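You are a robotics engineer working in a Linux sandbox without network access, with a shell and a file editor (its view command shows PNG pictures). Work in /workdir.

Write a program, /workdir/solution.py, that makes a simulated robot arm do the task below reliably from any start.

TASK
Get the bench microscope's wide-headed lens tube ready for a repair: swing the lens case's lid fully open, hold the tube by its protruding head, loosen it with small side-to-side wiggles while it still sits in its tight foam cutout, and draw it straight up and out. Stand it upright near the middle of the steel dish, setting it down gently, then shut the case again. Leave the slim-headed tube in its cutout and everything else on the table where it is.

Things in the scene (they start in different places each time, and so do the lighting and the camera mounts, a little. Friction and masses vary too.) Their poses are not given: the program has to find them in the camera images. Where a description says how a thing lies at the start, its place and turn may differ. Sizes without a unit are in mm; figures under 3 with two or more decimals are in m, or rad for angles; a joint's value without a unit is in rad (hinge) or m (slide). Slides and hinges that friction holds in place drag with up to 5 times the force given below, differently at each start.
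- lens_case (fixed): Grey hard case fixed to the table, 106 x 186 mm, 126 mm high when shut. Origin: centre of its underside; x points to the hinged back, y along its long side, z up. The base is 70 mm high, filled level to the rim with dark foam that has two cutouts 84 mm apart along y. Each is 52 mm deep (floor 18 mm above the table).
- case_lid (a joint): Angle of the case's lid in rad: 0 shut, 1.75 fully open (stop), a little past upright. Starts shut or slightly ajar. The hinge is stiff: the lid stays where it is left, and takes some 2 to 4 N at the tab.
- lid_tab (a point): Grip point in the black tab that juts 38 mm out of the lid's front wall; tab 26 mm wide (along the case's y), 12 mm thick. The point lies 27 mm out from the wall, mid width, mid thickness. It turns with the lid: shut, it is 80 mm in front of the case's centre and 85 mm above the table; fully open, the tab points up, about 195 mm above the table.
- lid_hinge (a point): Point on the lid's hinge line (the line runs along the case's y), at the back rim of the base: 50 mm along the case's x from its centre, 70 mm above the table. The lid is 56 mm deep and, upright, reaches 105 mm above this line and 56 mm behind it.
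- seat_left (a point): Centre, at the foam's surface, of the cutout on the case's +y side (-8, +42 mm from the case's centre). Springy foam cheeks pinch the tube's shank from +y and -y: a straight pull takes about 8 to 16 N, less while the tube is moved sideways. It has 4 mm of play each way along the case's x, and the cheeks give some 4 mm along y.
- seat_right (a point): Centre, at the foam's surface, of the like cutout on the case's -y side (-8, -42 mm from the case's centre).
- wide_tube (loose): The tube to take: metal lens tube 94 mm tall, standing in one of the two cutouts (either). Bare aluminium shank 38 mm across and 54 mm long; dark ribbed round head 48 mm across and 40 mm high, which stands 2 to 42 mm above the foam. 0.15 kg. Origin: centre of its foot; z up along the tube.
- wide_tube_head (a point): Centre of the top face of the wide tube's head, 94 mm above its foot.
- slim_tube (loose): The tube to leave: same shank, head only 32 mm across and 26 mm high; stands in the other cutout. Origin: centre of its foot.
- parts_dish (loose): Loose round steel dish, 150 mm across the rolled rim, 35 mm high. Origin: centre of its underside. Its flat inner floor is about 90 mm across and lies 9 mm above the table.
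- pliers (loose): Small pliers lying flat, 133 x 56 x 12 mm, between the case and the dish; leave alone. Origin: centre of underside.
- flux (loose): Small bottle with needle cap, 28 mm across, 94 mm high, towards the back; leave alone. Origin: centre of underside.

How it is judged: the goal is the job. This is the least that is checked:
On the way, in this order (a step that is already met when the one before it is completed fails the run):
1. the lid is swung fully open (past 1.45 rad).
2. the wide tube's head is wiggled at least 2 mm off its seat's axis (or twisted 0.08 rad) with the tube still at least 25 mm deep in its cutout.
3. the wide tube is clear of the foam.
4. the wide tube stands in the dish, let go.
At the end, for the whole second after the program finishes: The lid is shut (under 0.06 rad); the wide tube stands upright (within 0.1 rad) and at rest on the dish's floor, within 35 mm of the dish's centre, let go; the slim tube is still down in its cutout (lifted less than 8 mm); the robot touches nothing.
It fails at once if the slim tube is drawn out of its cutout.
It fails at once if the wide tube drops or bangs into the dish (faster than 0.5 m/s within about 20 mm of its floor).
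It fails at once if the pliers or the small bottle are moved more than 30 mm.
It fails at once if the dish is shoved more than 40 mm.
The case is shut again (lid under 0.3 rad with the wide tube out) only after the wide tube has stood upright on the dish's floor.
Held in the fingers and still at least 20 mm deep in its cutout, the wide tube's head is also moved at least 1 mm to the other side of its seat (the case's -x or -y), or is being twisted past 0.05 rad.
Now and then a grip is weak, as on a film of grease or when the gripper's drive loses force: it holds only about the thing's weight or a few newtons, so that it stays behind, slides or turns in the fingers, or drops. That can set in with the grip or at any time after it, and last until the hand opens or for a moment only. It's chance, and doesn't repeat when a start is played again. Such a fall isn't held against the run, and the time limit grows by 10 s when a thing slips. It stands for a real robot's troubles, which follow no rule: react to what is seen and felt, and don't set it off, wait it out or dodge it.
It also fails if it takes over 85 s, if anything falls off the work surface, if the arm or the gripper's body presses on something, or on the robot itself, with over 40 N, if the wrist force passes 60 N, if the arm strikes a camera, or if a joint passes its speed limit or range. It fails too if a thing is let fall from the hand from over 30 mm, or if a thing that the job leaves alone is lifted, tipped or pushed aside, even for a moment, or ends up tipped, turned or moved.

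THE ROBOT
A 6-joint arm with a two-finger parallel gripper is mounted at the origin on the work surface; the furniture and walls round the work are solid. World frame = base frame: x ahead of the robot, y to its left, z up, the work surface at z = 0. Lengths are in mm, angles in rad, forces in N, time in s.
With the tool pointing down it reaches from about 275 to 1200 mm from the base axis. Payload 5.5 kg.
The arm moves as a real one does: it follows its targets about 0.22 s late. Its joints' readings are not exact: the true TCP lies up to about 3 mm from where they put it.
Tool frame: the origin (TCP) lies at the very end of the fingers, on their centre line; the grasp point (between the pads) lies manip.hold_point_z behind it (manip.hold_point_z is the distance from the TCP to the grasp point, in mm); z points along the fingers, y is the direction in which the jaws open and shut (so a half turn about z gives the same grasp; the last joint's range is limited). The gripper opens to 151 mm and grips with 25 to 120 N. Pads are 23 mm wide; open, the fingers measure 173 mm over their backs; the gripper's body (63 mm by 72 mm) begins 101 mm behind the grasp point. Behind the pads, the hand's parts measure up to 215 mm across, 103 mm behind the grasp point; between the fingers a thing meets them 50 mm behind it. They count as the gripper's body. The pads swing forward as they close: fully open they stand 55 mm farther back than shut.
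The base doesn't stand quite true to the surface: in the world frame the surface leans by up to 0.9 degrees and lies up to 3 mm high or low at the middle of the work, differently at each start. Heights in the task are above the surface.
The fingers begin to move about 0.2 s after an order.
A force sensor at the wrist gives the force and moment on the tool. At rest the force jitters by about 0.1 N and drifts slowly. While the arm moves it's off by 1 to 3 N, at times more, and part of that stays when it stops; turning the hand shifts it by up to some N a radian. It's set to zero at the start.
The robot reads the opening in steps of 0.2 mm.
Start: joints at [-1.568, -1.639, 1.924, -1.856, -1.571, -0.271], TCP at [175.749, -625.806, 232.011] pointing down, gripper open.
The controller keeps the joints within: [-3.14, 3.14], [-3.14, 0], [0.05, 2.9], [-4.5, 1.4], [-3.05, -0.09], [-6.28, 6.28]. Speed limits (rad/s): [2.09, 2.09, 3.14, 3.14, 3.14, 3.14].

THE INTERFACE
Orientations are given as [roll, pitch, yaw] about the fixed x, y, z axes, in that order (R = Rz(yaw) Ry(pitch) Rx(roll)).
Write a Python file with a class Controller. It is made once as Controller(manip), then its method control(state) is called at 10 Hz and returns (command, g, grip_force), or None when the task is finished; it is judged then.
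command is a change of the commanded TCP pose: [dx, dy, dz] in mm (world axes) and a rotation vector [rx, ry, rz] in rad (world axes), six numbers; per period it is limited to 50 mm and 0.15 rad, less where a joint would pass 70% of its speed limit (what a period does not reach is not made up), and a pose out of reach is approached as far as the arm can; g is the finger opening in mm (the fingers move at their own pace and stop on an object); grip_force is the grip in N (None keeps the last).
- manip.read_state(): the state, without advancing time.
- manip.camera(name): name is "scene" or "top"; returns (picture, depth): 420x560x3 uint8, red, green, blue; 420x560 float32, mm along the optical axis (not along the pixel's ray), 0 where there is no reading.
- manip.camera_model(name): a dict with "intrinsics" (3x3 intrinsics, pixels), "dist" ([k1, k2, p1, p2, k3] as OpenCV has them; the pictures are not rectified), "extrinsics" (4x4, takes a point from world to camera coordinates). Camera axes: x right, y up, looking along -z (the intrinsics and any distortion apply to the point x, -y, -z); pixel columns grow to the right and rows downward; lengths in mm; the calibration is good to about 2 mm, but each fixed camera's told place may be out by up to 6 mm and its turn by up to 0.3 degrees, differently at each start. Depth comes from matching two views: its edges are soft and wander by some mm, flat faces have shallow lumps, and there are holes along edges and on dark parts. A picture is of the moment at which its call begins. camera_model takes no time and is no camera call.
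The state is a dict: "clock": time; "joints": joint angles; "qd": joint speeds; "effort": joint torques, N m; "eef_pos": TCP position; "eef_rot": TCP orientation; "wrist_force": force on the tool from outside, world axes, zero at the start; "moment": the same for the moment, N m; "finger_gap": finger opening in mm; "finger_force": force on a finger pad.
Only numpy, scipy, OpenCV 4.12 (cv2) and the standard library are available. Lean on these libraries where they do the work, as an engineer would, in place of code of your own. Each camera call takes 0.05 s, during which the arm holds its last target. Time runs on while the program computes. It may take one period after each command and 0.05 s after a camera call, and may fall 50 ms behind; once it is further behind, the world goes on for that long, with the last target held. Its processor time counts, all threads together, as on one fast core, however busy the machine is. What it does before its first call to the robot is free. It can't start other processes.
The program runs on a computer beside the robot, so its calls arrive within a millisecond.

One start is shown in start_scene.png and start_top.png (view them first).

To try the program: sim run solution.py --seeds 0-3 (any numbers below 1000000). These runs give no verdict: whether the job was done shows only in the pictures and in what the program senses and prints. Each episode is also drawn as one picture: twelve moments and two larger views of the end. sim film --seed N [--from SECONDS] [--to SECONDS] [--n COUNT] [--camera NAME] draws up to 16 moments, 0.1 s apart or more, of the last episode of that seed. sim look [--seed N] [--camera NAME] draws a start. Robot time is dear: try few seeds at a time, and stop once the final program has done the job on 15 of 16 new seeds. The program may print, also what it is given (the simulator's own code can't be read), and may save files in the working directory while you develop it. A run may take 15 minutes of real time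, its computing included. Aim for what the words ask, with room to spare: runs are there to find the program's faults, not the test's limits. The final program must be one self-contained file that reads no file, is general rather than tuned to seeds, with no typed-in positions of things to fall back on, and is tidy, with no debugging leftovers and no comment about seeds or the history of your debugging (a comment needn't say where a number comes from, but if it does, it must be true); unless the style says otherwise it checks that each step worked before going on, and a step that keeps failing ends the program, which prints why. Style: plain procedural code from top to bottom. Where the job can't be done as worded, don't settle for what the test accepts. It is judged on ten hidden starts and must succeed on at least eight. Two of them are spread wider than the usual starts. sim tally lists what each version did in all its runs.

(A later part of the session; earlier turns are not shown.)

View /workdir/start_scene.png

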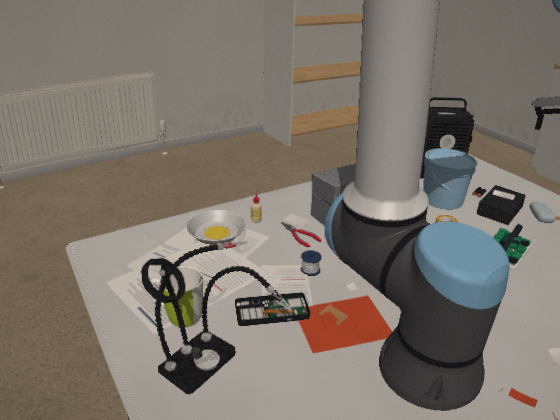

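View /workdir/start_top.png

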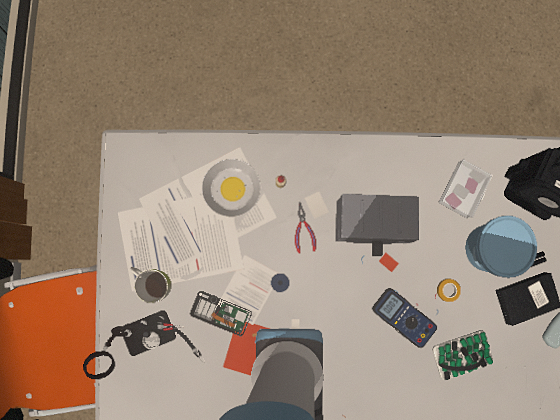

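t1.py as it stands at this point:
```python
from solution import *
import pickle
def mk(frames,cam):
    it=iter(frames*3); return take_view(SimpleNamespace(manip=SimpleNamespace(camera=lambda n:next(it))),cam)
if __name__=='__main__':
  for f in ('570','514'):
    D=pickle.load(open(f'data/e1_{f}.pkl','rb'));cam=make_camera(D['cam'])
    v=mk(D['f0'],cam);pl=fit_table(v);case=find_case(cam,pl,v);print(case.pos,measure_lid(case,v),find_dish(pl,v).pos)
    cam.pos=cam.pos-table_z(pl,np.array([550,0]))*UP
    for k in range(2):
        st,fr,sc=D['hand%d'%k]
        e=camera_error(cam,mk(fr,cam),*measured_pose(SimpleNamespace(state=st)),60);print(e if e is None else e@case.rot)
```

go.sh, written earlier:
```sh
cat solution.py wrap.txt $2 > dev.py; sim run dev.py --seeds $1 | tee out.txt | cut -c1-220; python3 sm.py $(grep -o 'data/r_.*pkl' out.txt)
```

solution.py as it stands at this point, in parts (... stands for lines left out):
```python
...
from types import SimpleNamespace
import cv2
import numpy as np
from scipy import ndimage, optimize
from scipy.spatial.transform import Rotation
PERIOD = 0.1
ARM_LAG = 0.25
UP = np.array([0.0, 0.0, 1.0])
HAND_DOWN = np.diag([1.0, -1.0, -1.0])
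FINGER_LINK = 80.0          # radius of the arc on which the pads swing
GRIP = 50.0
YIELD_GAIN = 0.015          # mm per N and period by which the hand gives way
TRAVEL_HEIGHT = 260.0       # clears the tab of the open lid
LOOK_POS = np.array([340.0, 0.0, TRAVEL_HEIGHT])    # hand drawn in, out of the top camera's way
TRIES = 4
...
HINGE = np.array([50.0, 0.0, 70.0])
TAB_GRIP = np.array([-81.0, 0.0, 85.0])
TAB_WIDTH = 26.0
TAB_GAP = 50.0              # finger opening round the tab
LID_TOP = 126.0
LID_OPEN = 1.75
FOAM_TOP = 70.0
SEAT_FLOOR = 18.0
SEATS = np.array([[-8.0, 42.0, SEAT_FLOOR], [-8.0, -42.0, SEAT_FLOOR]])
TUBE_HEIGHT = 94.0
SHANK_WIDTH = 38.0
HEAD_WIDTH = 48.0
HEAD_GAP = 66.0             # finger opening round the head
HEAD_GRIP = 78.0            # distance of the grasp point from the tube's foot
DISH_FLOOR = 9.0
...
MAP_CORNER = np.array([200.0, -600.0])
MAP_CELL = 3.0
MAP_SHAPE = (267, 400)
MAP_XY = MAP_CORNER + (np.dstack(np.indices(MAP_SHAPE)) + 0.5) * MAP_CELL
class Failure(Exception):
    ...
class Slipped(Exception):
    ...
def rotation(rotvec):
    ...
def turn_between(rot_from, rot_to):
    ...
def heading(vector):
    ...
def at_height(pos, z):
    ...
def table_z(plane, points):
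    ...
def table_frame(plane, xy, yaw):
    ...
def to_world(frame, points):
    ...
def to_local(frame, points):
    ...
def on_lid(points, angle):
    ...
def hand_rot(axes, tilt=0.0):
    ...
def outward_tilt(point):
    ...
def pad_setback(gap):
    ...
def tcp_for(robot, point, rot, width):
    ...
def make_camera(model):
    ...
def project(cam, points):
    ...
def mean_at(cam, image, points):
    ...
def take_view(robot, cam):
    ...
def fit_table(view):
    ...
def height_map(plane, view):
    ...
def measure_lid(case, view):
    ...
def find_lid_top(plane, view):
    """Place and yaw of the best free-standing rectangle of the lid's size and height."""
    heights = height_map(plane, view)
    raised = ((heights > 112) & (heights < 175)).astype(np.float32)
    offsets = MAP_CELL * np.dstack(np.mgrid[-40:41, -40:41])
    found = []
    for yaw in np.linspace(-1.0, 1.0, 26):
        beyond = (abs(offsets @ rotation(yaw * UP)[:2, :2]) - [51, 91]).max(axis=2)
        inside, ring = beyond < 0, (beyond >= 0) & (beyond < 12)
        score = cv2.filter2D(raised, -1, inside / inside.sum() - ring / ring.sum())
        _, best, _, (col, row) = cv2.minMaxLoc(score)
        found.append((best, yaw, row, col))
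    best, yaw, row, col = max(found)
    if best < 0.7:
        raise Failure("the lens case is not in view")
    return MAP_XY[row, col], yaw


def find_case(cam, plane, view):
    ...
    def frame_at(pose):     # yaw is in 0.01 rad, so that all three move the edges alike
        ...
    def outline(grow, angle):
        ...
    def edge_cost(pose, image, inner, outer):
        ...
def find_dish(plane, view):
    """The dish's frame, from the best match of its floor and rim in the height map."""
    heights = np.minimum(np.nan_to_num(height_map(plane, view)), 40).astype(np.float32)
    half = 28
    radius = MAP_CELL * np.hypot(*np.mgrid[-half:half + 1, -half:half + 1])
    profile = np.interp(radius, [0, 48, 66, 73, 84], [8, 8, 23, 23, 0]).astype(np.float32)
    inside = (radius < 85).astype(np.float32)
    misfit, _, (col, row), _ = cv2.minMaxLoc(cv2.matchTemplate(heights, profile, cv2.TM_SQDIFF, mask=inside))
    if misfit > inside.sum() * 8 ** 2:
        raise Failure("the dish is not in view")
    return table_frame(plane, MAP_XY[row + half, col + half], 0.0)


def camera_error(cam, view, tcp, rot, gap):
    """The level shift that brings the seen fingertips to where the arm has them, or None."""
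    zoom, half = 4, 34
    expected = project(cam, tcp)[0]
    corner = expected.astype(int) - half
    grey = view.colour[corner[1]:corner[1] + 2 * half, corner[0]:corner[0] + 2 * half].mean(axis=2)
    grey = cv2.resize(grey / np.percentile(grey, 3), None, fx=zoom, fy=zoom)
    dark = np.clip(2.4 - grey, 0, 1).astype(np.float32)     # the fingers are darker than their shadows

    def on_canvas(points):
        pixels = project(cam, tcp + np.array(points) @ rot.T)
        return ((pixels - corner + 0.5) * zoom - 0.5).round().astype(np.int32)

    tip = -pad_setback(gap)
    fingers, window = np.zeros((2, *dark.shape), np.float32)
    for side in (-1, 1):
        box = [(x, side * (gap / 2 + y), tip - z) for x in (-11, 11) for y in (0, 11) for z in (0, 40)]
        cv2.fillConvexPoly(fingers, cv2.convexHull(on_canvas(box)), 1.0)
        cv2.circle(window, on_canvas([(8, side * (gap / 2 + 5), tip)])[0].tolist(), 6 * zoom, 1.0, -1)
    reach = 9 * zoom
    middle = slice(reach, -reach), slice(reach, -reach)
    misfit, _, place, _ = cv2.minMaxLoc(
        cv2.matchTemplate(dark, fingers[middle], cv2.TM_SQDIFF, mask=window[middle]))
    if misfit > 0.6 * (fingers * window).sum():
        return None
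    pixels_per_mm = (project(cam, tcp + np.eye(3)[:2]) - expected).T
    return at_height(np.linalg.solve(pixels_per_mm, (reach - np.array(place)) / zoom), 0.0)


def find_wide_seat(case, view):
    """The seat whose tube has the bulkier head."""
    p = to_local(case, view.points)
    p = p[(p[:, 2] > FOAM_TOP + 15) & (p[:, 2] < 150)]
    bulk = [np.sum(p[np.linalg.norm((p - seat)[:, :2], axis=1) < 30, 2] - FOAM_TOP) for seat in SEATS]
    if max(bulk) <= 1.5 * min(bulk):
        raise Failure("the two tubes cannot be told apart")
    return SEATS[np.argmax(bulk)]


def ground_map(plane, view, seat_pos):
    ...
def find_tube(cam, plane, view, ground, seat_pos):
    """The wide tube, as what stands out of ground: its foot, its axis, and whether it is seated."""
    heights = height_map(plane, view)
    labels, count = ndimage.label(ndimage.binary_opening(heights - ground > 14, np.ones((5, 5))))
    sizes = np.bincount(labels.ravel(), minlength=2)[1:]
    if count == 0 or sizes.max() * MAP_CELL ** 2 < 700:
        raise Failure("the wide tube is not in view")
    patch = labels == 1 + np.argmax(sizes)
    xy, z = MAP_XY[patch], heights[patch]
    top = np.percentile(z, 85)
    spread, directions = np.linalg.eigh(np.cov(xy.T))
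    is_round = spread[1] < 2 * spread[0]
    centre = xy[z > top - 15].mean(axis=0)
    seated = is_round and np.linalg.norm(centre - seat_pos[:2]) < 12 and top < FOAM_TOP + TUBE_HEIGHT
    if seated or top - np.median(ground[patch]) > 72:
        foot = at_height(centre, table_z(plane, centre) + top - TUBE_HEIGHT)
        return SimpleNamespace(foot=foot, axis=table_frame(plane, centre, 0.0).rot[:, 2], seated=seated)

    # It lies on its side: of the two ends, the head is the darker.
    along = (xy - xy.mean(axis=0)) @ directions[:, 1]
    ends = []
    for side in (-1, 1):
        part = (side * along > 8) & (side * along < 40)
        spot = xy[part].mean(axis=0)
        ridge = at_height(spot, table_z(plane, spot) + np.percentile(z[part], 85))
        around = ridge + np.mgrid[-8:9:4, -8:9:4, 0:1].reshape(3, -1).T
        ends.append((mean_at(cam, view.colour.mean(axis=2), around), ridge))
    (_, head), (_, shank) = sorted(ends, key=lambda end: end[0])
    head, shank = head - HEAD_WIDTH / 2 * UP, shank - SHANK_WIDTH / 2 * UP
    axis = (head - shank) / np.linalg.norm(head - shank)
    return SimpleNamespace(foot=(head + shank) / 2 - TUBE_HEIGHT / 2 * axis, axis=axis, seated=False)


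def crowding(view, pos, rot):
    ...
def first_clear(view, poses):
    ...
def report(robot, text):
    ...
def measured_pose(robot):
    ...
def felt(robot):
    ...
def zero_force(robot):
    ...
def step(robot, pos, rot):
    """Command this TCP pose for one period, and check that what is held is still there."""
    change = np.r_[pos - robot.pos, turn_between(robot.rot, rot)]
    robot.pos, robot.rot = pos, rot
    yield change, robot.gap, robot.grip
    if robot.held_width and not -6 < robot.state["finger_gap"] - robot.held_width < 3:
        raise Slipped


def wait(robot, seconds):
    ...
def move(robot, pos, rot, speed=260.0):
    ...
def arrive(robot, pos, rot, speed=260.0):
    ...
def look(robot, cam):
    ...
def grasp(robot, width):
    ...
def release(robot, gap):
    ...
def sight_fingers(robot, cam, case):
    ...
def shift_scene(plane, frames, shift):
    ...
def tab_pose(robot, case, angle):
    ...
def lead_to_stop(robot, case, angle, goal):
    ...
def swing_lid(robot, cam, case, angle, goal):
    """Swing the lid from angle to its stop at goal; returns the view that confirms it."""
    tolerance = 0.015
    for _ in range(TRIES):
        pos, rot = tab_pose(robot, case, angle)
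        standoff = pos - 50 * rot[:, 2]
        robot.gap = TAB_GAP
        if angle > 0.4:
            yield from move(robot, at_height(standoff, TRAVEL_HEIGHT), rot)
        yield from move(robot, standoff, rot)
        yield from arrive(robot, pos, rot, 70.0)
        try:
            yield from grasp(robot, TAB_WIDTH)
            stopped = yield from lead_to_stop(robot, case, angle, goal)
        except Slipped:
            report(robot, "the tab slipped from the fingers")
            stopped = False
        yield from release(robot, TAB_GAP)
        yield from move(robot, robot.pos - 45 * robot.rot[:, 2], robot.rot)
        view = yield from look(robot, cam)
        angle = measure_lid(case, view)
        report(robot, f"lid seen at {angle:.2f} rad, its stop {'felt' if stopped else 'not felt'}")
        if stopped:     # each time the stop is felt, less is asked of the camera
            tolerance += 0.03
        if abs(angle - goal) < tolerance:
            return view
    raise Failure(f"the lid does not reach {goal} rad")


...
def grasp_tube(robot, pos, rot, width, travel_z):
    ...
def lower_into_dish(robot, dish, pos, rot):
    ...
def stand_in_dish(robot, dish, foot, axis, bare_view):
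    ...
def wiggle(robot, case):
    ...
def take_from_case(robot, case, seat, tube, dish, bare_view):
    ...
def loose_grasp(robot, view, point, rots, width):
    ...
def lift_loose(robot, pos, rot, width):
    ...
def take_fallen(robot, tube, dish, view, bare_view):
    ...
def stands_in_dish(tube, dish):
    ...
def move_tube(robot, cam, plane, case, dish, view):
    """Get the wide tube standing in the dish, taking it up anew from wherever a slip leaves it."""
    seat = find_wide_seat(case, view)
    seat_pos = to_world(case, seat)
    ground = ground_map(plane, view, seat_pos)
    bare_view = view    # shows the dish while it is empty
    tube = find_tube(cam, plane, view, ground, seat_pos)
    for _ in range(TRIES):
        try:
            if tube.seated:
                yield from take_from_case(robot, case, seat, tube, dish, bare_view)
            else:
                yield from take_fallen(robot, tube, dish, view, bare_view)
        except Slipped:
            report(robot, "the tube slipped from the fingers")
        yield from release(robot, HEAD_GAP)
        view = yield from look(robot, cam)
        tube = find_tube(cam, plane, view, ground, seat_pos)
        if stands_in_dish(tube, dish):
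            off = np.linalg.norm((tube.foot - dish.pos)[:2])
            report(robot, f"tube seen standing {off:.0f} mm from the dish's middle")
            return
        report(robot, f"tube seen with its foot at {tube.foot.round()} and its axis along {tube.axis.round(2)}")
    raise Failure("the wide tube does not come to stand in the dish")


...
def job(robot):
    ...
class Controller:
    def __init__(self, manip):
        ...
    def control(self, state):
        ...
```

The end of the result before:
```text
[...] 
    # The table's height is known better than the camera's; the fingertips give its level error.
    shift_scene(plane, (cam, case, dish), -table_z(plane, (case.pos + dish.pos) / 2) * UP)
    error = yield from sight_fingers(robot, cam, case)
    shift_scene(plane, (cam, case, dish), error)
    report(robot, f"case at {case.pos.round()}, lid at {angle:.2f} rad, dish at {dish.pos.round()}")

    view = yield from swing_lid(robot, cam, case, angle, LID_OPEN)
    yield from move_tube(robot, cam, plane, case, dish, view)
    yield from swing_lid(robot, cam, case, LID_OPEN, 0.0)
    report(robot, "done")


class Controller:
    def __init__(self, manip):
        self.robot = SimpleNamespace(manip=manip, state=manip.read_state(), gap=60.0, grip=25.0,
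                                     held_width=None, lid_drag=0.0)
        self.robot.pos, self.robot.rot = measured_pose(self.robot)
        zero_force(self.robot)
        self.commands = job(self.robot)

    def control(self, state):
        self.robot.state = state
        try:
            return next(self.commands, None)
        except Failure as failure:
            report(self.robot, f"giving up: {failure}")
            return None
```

```bash
cd /workdir; python3 - <<'E'
s=open('solution.py').read()
s=s.replace("        raise Slipped\n","        robot.held_width = None\n        raise Slipped\n")
s=s.replace('''            report(robot, "the tab slipped from the fingers")
''','''            report(robot, "the tab slipped from the fingers")
            yield from step(robot, *measured_pose(robot))   # stop short of the lid left behind
''')
open('solution.py','w').write(s)
E
sim run solution.py --seeds 200-207 | cut -c1-200 | sed 's/  peaks.*limit)//' | grep -v printed
```

```text
seed 200: ran (56.33 s, 0.28 s of it while the program computed)
: {'wrist_N': 27.67, 'joint_speed': 0.63}
      4.9 s  case at [516. 258.  -1.], lid at 0.17 rad, dish at [ 515. -198.    1.]
     17.9 s  lid seen at 1.75 rad, its stop felt
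     26.4 s  tube wiggled from -3.1 to 3.7 mm
     28.6 s  tube drawn out
     36.1 s  dish's floor felt 0.1 mm from where it was seen
     39.0 s  tube seen standing 2 mm from the dish's middle
     54.9 s  lid seen at 0.00 rad, its stop felt
     54.9 s  done
seed 201: ran (57.03 s, 0.28 s of it while the program computed)
: {'wrist_N': 26.03, 'joint_speed': 0.62}
      4.3 s  case at [550.  87.   2.], lid at 0.09 rad, dish at [ 454. -183.   -2.]
     18.9 s  lid seen at 1.75 rad, its stop felt
     27.0 s  tube wiggled from -3.4 to 3.3 mm
     29.2 s  tube drawn out
     36.0 s  dish's floor felt 1.5 mm from where it was seen
     38.8 s  tube seen standing 3 mm from the dish's middle
     55.6 s  lid seen at 0.00 rad, its stop felt
     55.6 s  done
seed 202: ran (59.02 s, 0.27 s of it while the program computed)
: {'wrist_N': 25.76, 'joint_speed': 0.59}
      4.5 s  case at [483. 170.   1.], lid at 0.09 rad, dish at [ 610. -192.   -1.]
     19.4 s  lid seen at 1.75 rad, its stop felt
     28.1 s  tube wiggled from -2.8 to 3.9 mm
     30.3 s  tube drawn out
     37.5 s  dish's floor felt 0.0 mm from where it was seen
     40.6 s  tube seen standing 6 mm from the dish's middle
     57.6 s  lid seen at 0.00 rad, its stop felt
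     57.6 s  done
seed 203: ran (56.52 s, 0.27 s of it while the program computed)
: {'wrist_N': 21.41, 'joint_speed': 0.65}
      4.7 s  case at [634. 186.  -0.], lid at 0.14 rad, dish at [ 539. -186.    0.]
     19.1 s  lid seen at 1.75 rad, its stop felt
     27.7 s  tube wiggled from -3.0 to 3.7 mm
     29.9 s  tube drawn out
     36.5 s  dish's floor felt 3.0 mm from where it was seen
     39.4 s  tube seen standing 3 mm from the dish's middle
     55.1 s  lid seen at 0.00 rad, its stop felt
     55.1 s  done
seed 204: ran (56.7 s, 0.25 s of it while the program computed)
: {'wrist_N': 20.25, 'joint_speed': 0.64}
      5.0 s  case at [518. 289.   2.], lid at 0.10 rad, dish at [ 591. -200.   -2.]
     17.1 s  lid seen at 1.75 rad, its stop felt
     25.7 s  tube wiggled from -3.2 to 3.6 mm
     27.9 s  tube drawn out
     35.5 s  dish's floor felt 0.7 mm from where it was seen
     38.6 s  tube seen standing 3 mm from the dish's middle
     55.2 s  lid seen at 0.00 rad, its stop felt
     55.2 s  done
seed 205: ran (55.11 s, 0.26 s of it while the program computed)
: {'wrist_N': 19.35, 'joint_speed': 0.6}
      4.2 s  case at [511.  57.   0.], lid at 0.03 rad, dish at [ 554. -194.   -0.]
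     17.6 s  lid seen at 1.75 rad, its stop felt
     25.6 s  tube wiggled from -3.0 to 3.7 mm
     27.8 s  tube drawn out
     34.8 s  dish's floor felt 0.6 mm from where it was seen
     37.8 s  tube seen standing 3 mm from the dish's middle
     53.7 s  lid seen at 0.00 rad, its stop felt
     53.7 s  done
seed 206: ran (59.0 s, 0.25 s of it while the program computed)
: {'wrist_N': 27.63, 'joint_speed': 0.66}
      4.6 s  case at [576. 188.  -0.], lid at 0.05 rad, dish at [ 623. -284.    0.]
     20.8 s  lid seen at 1.75 rad, its stop felt
     29.2 s  tube wiggled from -3.0 to 3.7 mm
     31.4 s  tube drawn out
     38.9 s  dish's floor felt 0.7 mm from where it was seen
     42.3 s  tube seen standing 9 mm from the dish's middle
     57.5 s  lid seen at 0.00 rad, its stop felt
     57.5 s  done
seed 207: ran (53.78 s, 0.23 s of it while the program computed)
: {'wrist_N': 25.15, 'joint_speed': 0.63}
      4.3 s  case at [537. 110.   0.], lid at 0.08 rad, dish at [ 535. -204.   -0.]
     17.5 s  lid seen at 1.75 rad, its stop felt
     25.7 s  tube wiggled from -2.7 to 4.0 mm
     27.9 s  tube drawn out
     34.7 s  dish's floor felt 0.7 mm from where it was seen
     37.6 s  tube seen standing 8 mm from the dish's middle
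     52.3 s  lid seen at 0.00 rad, its stop felt
     52.3 s  done
seed 200 drawn, picture: /workdir/pics/film_36_200.png
seed 201 drawn, picture: /workdir/pics/film_36_201.png
seed 202 drawn, picture: /workdir/pics/film_36_202.png
seed 203 drawn, picture: /workdir/pics/film_36_203.png
seed 204 drawn, picture: /workdir/pics/film_36_204.png
seed 205 drawn, picture: /workdir/pics/film_36_205.png
seed 206 drawn, picture: /workdir/pics/film_36_206.png
seed 207 drawn, picture: /workdir/pics/film_36_207.png
8 run
```

```bash
cd /workdir; sim run solution.py --seeds 208-215 | cut -c1-200 | sed 's/  peaks.*limit)//' | grep -v 'printed\|drawn,'; for s in $(seq 200 215); do sim look --seed $s --camera top; done | tail -3; ls pics
```

```text
seed 208: ran (56.81 s, 0.26 s of it while the program computed)
: {'wrist_N': 30.79, 'joint_speed': 0.65}
      4.9 s  case at [574. 250.   1.], lid at 0.17 rad, dish at [584. -97.  -1.]
     18.3 s  lid seen at 1.75 rad, its stop felt
     27.4 s  tube wiggled from -2.9 to 3.8 mm
     29.6 s  tube drawn out
     36.4 s  dish's floor felt 1.1 mm from where it was seen
     39.3 s  tube seen standing 1 mm from the dish's middle
     55.4 s  lid seen at 0.00 rad, its stop felt
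     55.4 s  done
seed 209: ran (54.43 s, 0.28 s of it while the program computed)
: {'wrist_N': 32.69, 'joint_speed': 0.63}
      3.6 s  case at [ 557. -124.    1.], lid at 0.12 rad, dish at [560. 201.  -1.]
     17.7 s  lid seen at 1.75 rad, its stop felt
     25.9 s  tube wiggled from -2.7 to 3.9 mm
     28.1 s  tube drawn out
     35.2 s  dish's floor felt 0.7 mm from where it was seen
     38.3 s  tube seen standing 5 mm from the dish's middle
     53.0 s  lid seen at 0.00 rad, its stop felt
     53.0 s  done
seed 210: ran (66.67 s, 0.27 s of it while the program computed)
: {'wrist_N': 21.18, 'joint_speed': 0.64}
      3.6 s  case at [ 551. -160.    1.], lid at 0.16 rad, dish at [443. 161.  -1.]
     17.0 s  lid seen at 1.75 rad, its stop felt
     25.3 s  tube wiggled from -3.4 to 3.4 mm
     26.5 s  the tube slipped from the fingers
     29.6 s  tube seen with its foot at [ 546. -204.   21.] and its axis along [0.01 0.01 1.  ]
     38.0 s  tube wiggled from -3.1 to 3.3 mm
     40.2 s  tube drawn out
     47.1 s  dish's floor felt 1.4 mm from where it was seen
     49.9 s  tube seen standing 2 mm from the dish's middle
     65.2 s  lid seen at 0.00 rad, its stop felt
     65.2 s  done
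seed 211: ran (69.28 s, 0.28 s of it while the program computed)
: {'wrist_N': 24.11, 'joint_speed': 0.69}
      4.4 s  case at [624. 100.   1.], lid at 0.03 rad, dish at [ 615. -170.   -1.]
     18.7 s  lid seen at 1.75 rad, its stop felt
     27.0 s  tube wiggled from -3.3 to 3.6 mm
     28.2 s  the tube slipped from the fingers
     31.2 s  tube seen with its foot at [621.  53.  19.] and its axis along [ 0.01 -0.01  1.  ]
     39.6 s  tube wiggled from -2.9 to 3.7 mm
     41.8 s  tube drawn out
     48.6 s  dish's floor felt 0.3 mm from where it was seen
     51.7 s  tube seen standing 5 mm from the dish's middle
     67.8 s  lid seen at 0.00 rad, its stop felt
     67.8 s  done
seed 212: ran (18.39 s, 0.34 s of it while the program computed)
: {'wrist_N': 18.2, 'joint_speed': 0.57}
      3.5 s  case at [ 460. -244.    0.], lid at 0.05 rad, dish at [452. 154.  -0.]
     16.8 s  lid seen at 1.75 rad, its stop felt
     16.8 s  giving up: the hand has no room to take up the fallen tube
seed 213: ran (64.67 s, 0.27 s of it while the program computed)
: {'wrist_N': 19.29, 'joint_speed': 0.6}
      3.3 s  case at [ 479. -229.   -2.], lid at 0.16 rad, dish at [638. 226.   2.]
     15.4 s  lid seen at 1.75 rad, its stop felt
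     23.5 s  tube wiggled from -3.1 to 3.6 mm
     24.8 s  the tube slipped from the fingers
     27.7 s  tube seen with its foot at [ 470. -190.   16.] and its axis along [-0.   -0.01  1.  ]
     35.9 s  tube wiggled from -3.0 to 3.7 mm
     38.1 s  tube drawn out
     45.2 s  dish's floor felt 1.4 mm from where it was seen
     48.6 s  tube seen standing 2 mm from the dish's middle
     63.2 s  lid seen at 0.00 rad, its stop felt
     63.2 s  done
seed 214: ran (56.1 s, 0.25 s of it while the program computed)
: {'wrist_N': 22.41, 'joint_speed': 0.63}
      4.9 s  case at [591. 261.   2.], lid at 0.09 rad, dish at [511. -92.  -2.]
     19.4 s  lid seen at 1.75 rad, its stop felt
     28.0 s  tube wiggled from -2.9 to 3.6 mm
     30.2 s  tube drawn out
     37.4 s  dish's floor felt 0.7 mm from where it was seen
     40.1 s  tube seen standing 4 mm from the dish's middle
     54.6 s  lid seen at 0.00 rad, its stop felt
     54.6 s  done
seed 215: ran (54.1 s, 0.25 s of it while the program computed)
: {'wrist_N': 22.29, 'joint_speed': 0.63}
      4.4 s  case at [552.  93.  -2.], lid at 0.01 rad, dish at [ 431. -175.    2.]
     17.4 s  lid seen at 1.75 rad, its stop felt
     25.6 s  tube wiggled from -2.8 to 3.8 mm
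     27.8 s  tube drawn out
     34.9 s  dish's floor felt 0.7 mm from where it was seen
     37.7 s  tube seen standing 4 mm from the dish's middle
     52.6 s  lid seen at 0.00 rad, its stop felt
     52.6 s  done
8 run
picture: /workdir/pics/look_14.png
picture: /workdir/pics/look_15.png
picture: /workdir/pics/look_16.png
a.png
b.png
film_10_0.png
film_10_1.png
film_12_0.png
film_12_1.png
film_13_0.png
film_16_2.png
film_16_3.png
film_16_4.png
film_17_5.png
film_19_6.png
film_19_7.png
film_22_7.png
film_22_8.png
film_22_9.png
film_23_7.png
film_24_10.png
film_28_100.png
film_28_101.png
film_28_102.png
film_28_103.png
film_36_200.png
film_36_201.png
film_36_202.png
film_36_203.png
film_36_204.png
film_36_205.png
film_36_206.png
film_36_207.png
film_44_208.png
film_44_209.png
film_44_210.png
film_44_211.png
film_44_212.png
film_44_213.png
film_44_214.png
film_44_215.png
look_1.png
look_10.png
look_11.png
look_12.png
look_13.png
look_14.png
look_15.png
look_16.png
look_2.png
look_3.png
look_4.png
look_5.png
look_6.png
look_7.png
look_8.png
look_9.png
part_0_0.png
s.png
```

```bash
cd /workdir; bash go.sh 212 | tail -8 | head -4; f=$(grep -o 'data/r_.*pkl' out.txt); cat > t3.py <<'E'
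from t1 import *
import glob,sys
np.set_printoptions(suppress=True,precision=1)
for f in sorted(glob.glob('data/r_*.pkl')):
    D=pickle.load(open(f,'rb'));cam=make_camera(D['cam']);cam.pos=D['campos'];fr=[x[1] for x in D['frames']];pl=D['plane'];case=D['case']
    for k in range(6,len(fr),3):
        v=mk(fr[k:k+3],cam)
        if measure_lid(case,v)>1.7: break
    seat=find_wide_seat(case,v);sp=to_world(case,seat);g=ground_map(pl,v,sp);H=height_map(pl,v)
    lab,n=ndimage.label(ndimage.binary_opening(H-g>14,np.ones((5,5))));sz=np.bincount(lab.ravel())[1:];p=lab==1+sz.argmax()
    xy,z=MAP_XY[p],H[p];top=np.percentile(z,85);w=np.linalg.eigvalsh(np.cov(xy.T));c=xy[z>top-15].mean(0)
    t=find_tube(cam,pl,v,g,sp)
    print(f,sz*9,'top %.1f ratio %.2f'%(top,w[1]/w[0]),to_local(case,at_height(c,18))-seat,t.seated)
    if len(sys.argv)>1 and f==sys.argv[1]:
        i,j=((sp[:2]-MAP_CORNER)/3).astype(int);u,w=project(cam,sp+[0,0,80])[0].astype(int)
        h=cv2.applyColorMap(np.clip(np.nan_to_num(H)*1.5+10,0,255).astype(np.uint8),cv2.COLORMAP_TURBO);h2=h.copy();h2[p]=255
        cv2.imwrite('pics/a.png',np.hstack([cv2.resize(x,(480,480),interpolation=0) for x in (v.colour[w-52:w+52,u-52:u+52,::-1].astype(np.uint8),h[i-40:i+40,j-40:j+40][::-1,::-1],h2[i-40:i+40,j-40:j+40][::-1,::-1])]))
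E
python3 t3.py $f
```

View /workdir/pics/a.png

```text
     16.8 s  giving up: the hand has no room to take up the fallen tube
    data/r_13812.pkl
seed 212 drawn, picture: /workdir/pics/film_45_212.png
1 run
data/r_13578.pkl [2061] top 112.1 ratio 1.36 [-0.7 -1.8 -0.6] True
data/r_13588.pkl [1899] top 111.8 ratio 1.42 [ 2.4 -3.7  1.2] True
data/r_13618.pkl [2448] top 110.2 ratio 1.12 [ 1.  1. -2.] True
data/r_13628.pkl [2016] top 111.1 ratio 1.19 [-0.6 -2.9  1. ] True
data/r_13696.pkl [2259] top 109.9 ratio 1.44 [-3.1 -1.3  1. ] True
data/r_13719.pkl [2502] top 112.7 ratio 1.26 [-0.3  1.5 -0.4] True
data/r_13722.pkl [2214] top 110.1 ratio 1.11 [-0.8 -2.6 -1.4] True
data/r_13742.pkl [2205] top 112.2 ratio 1.27 [ 2.4 -2.1  1.3] True
data/r_13770.pkl [1962] top 112.1 ratio 1.59 [-2.  -1.5  0.7] True
data/r_13782.pkl [2196] top 110.8 ratio 1.04 [ 0.6 -4.4  2.2] True
data/r_13790.pkl [2637] top 112.8 ratio 1.25 [ 0.3 -2.9 -2.1] True
data/r_13812.pkl [1728] top 112.3 ratio 2.14 [-0.2 -2.6 -0.1] False
data/r_13840.pkl [2007] top 113.1 ratio 1.19 [ 0.3 -2.6 -2.4] True
data/r_13844.pkl [2070] top 109.7 ratio 1.21 [-3.2 -0.  -1.4] True
data/r_13944.pkl [2034] top 114.2 ratio 1.13 [-0.8 -2.4 -0.7] True
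data/r_13964.pkl [2214] top 112.5 ratio 1.05 [ 0.6 -0.7 -2.7] True
```

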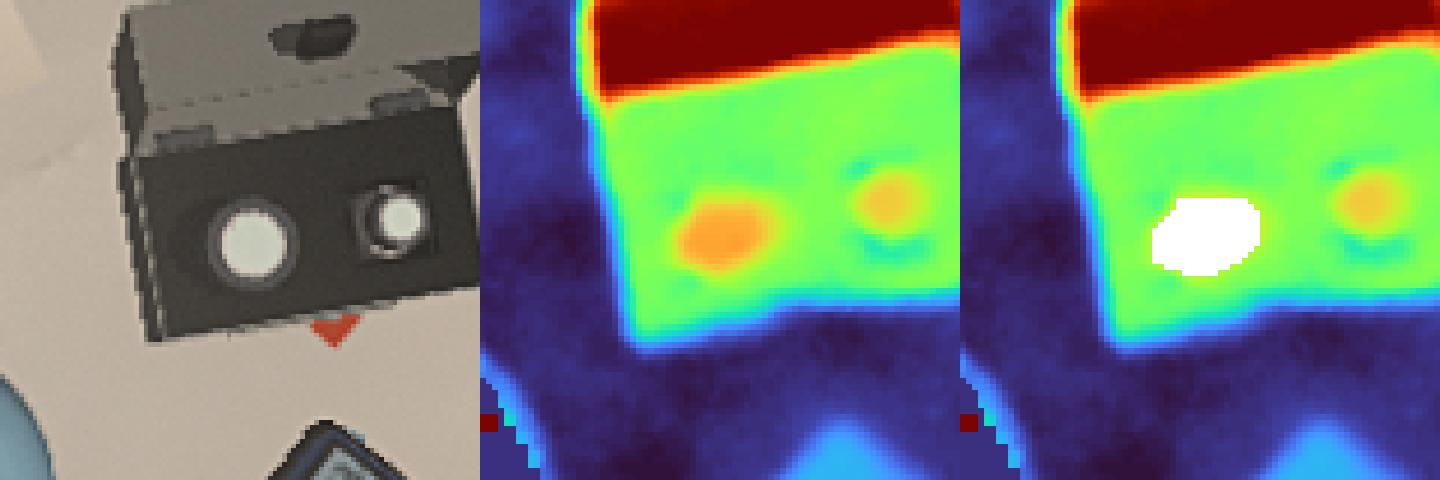

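```bash
cd /workdir; python3 - <<'E'
s=open('solution.py').read()
s=s.replace("    is_round = spread[1] < 2 * spread[0]\n","    length = np.sqrt(12 * spread[1])\n")
s=s.replace("    seated = is_round and np.linalg.norm(centre - seat_pos[:2]) < 12 and top < FOAM_TOP + TUBE_HEIGHT\n",
"    over_seat = np.linalg.norm(centre - seat_pos[:2]) < 15\n    seated = over_seat and length < (HEAD_WIDTH + TUBE_HEIGHT) / 2 and top < FOAM_TOP + TUBE_HEIGHT\n")
s=s.replace('''    bare_view = view    # shows the dish while it is empty
    tube = find_tube(cam, plane, view, ground, seat_pos)
''','''    bare_view = view    # shows the dish while it is empty
    tube = SimpleNamespace(foot=seat_pos, axis=case.rot[:, 2], seated=True)
''')
open('solution.py','w').write(s)
d=s.replace("    if best < 0.7:","    print('lid %.2f'%best,end=' ')\n    if best < 0.7:")
d=d.replace("    if misfit > inside.sum()","    print('dish %.1f'%np.sqrt(misfit/inside.sum()),end=' ')\n    if misfit > inside.sum()")
d=d.replace("    if misfit > 0.6 *","    print('fing %.2f'%(misfit/(fingers*window).sum()),end=' ')\n    if misfit > 0.6 *")
d=d.replace("    if max(bulk) <=","    print('bulk %.1f'%(max(bulk)/min(bulk)),end=' ')\n    if max(bulk) <=")
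d=d.replace("    over_seat =","    print('len %.0f area %d'%(length,sizes.max()*9),end=' ')\n    over_seat =")
open('soldbg.py','w').write(d)
E
cat > t4.py <<'E'
from t1 import mk
from soldbg import *
import glob,pickle
for f in sorted(glob.glob('data/r_*.pkl')):
    D=pickle.load(open(f,'rb'));cam=make_camera(D['cam']);fr=[x[1] for x in D['frames']];print(f[7:12],end=' ')
    v=mk(fr[:3],cam);pl=fit_table(v);find_lid_top(pl,v);find_dish(pl,v)
    cam.pos[2]=D['campos'][2];camera_error(cam,mk(fr[3:6],cam),*measured_pose(SimpleNamespace(state=D['frames'][3][0])),60)
    cam.pos=D['campos'];pl=D['plane'];case=D['case'];g=None
    for k in range(6,len(fr),3):
        v=mk(fr[k:k+3],cam)
        if measure_lid(case,v)>1.7:
            if g is None: sp=to_world(case,find_wide_seat(case,v));g=ground_map(pl,v,sp)
            t=find_tube(cam,pl,v,g,sp);print('S' if t.seated else 'dish z%.0f'%to_local(D['dish'],t.foot)[2] if stands_in_dish(t,D['dish']) else 'loose',end=' | ')
    print()
E
python3 t4.py
```

```bash
cd /workdir; cat > cmp.py <<'E'
import cv2,numpy as np,glob,sys
A=[]
for s,n in [x.split(':') for x in sys.argv[1:]]:
    e=cv2.imread(sorted(glob.glob(f'pics/film_*_{s}.png'))[-1])[675:,:600];l=cv2.imread(f'pics/look_{n}.png');l=cv2.resize(l,(600,450),interpolation=cv2.INTER_AREA)
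    d=cv2.absdiff(cv2.GaussianBlur(e,(0,0),1),cv2.GaussianBlur(l,(0,0),1)).max(2)>30
    o=e.copy();o[d]=(0.5*o[d]+[127,0,127]).astype(np.uint8);o=o[120:420,90:570].copy();cv2.putText(o,s,(400,20),0,.7,(0,255,255),2);A.append(o)
while len(A)%4:A.append(A[0]*0)
cv2.imwrite('pics/a.png',np.vstack([np.hstack(A[i:i+4]) for i in range(0,len(A),4)]))
E
python3 cmp.py $(for i in $(seq 0 15); do echo $((200+i)):$((i+1)); done)
```

View /workdir/pics/a.png

```text
13578 lid 0.92 dish 3.5 fing 0.27 bulk 5.4 len 48 area 2061 S | len 58 area 2916 dish z8 | 
13588 lid 0.90 dish 3.2 fing 0.25 bulk 4.7 len 47 area 1899 S | len 90 area 3672 loose | len 92 area 4149 loose | len 54 area 2826 dish z9 | 
13618 lid 0.84 dish 3.2 fing 0.18 bulk 5.2 len 50 area 2448 S | len 61 area 3258 dish z5 | 
13628 lid 0.89 dish 3.6 fing 0.31 bulk 3.7 len 46 area 2016 S | len 63 area 3195 dish z7 | 
13696 lid 0.93 dish 3.5 fing 0.14 bulk 6.1 len 51 area 2259 S | len 50 area 2277 S | len 55 area 2799 dish z8 | 
13719 lid 0.89 dish 2.8 fing 0.27 bulk 5.1 len 52 area 2502 S | len 61 area 3240 loose | len 54 area 2907 dish z6 | 
13722 lid 0.91 dish 3.6 fing 0.31 bulk 6.7 len 47 area 2214 S | len 63 area 3447 dish z4 | 
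13742 lid 0.93 dish 3.4 fing 0.29 bulk 5.2 len 49 area 2205 S | len 64 area 3501 dish z6 | 
13770 lid 0.92 dish 3.1 fing 0.18 bulk 3.9 len 49 area 1962 S | len 61 area 3672 dish z7 | 
13782 lid 0.89 dish 2.8 fing 0.23 bulk 4.8 len 46 area 2196 S | len 51 area 2421 S | len 63 area 3555 dish z8 | 
13790 lid 0.83 dish 3.0 fing 0.25 bulk 4.6 len 53 area 2637 S | len 95 area 4545 loose | len 60 area 3312 dish z7 | 
13812 lid 0.89 dish 3.6 fing 0.08 bulk 2.9 len 49 area 1728 S | 
13840 lid 0.86 dish 3.1 fing 0.24 bulk 3.8 len 46 area 2007 S | len 61 area 3429 dish z8 | 
13844 lid 0.92 dish 3.3 fing 0.07 bulk 3.8 len 47 area 2070 S | len 62 area 3465 dish z8 | 
13944 lid 0.90 dish 2.8 fing 0.07 bulk 5.0 len 46 area 2034 S | len 56 area 3087 loose | len 60 area 3339 dish z9 | 
13964 lid 0.87 dish 2.4 fing 0.09 bulk 5.0 len 47 area 2214 S | len 65 area 3618 dish z6 |
```

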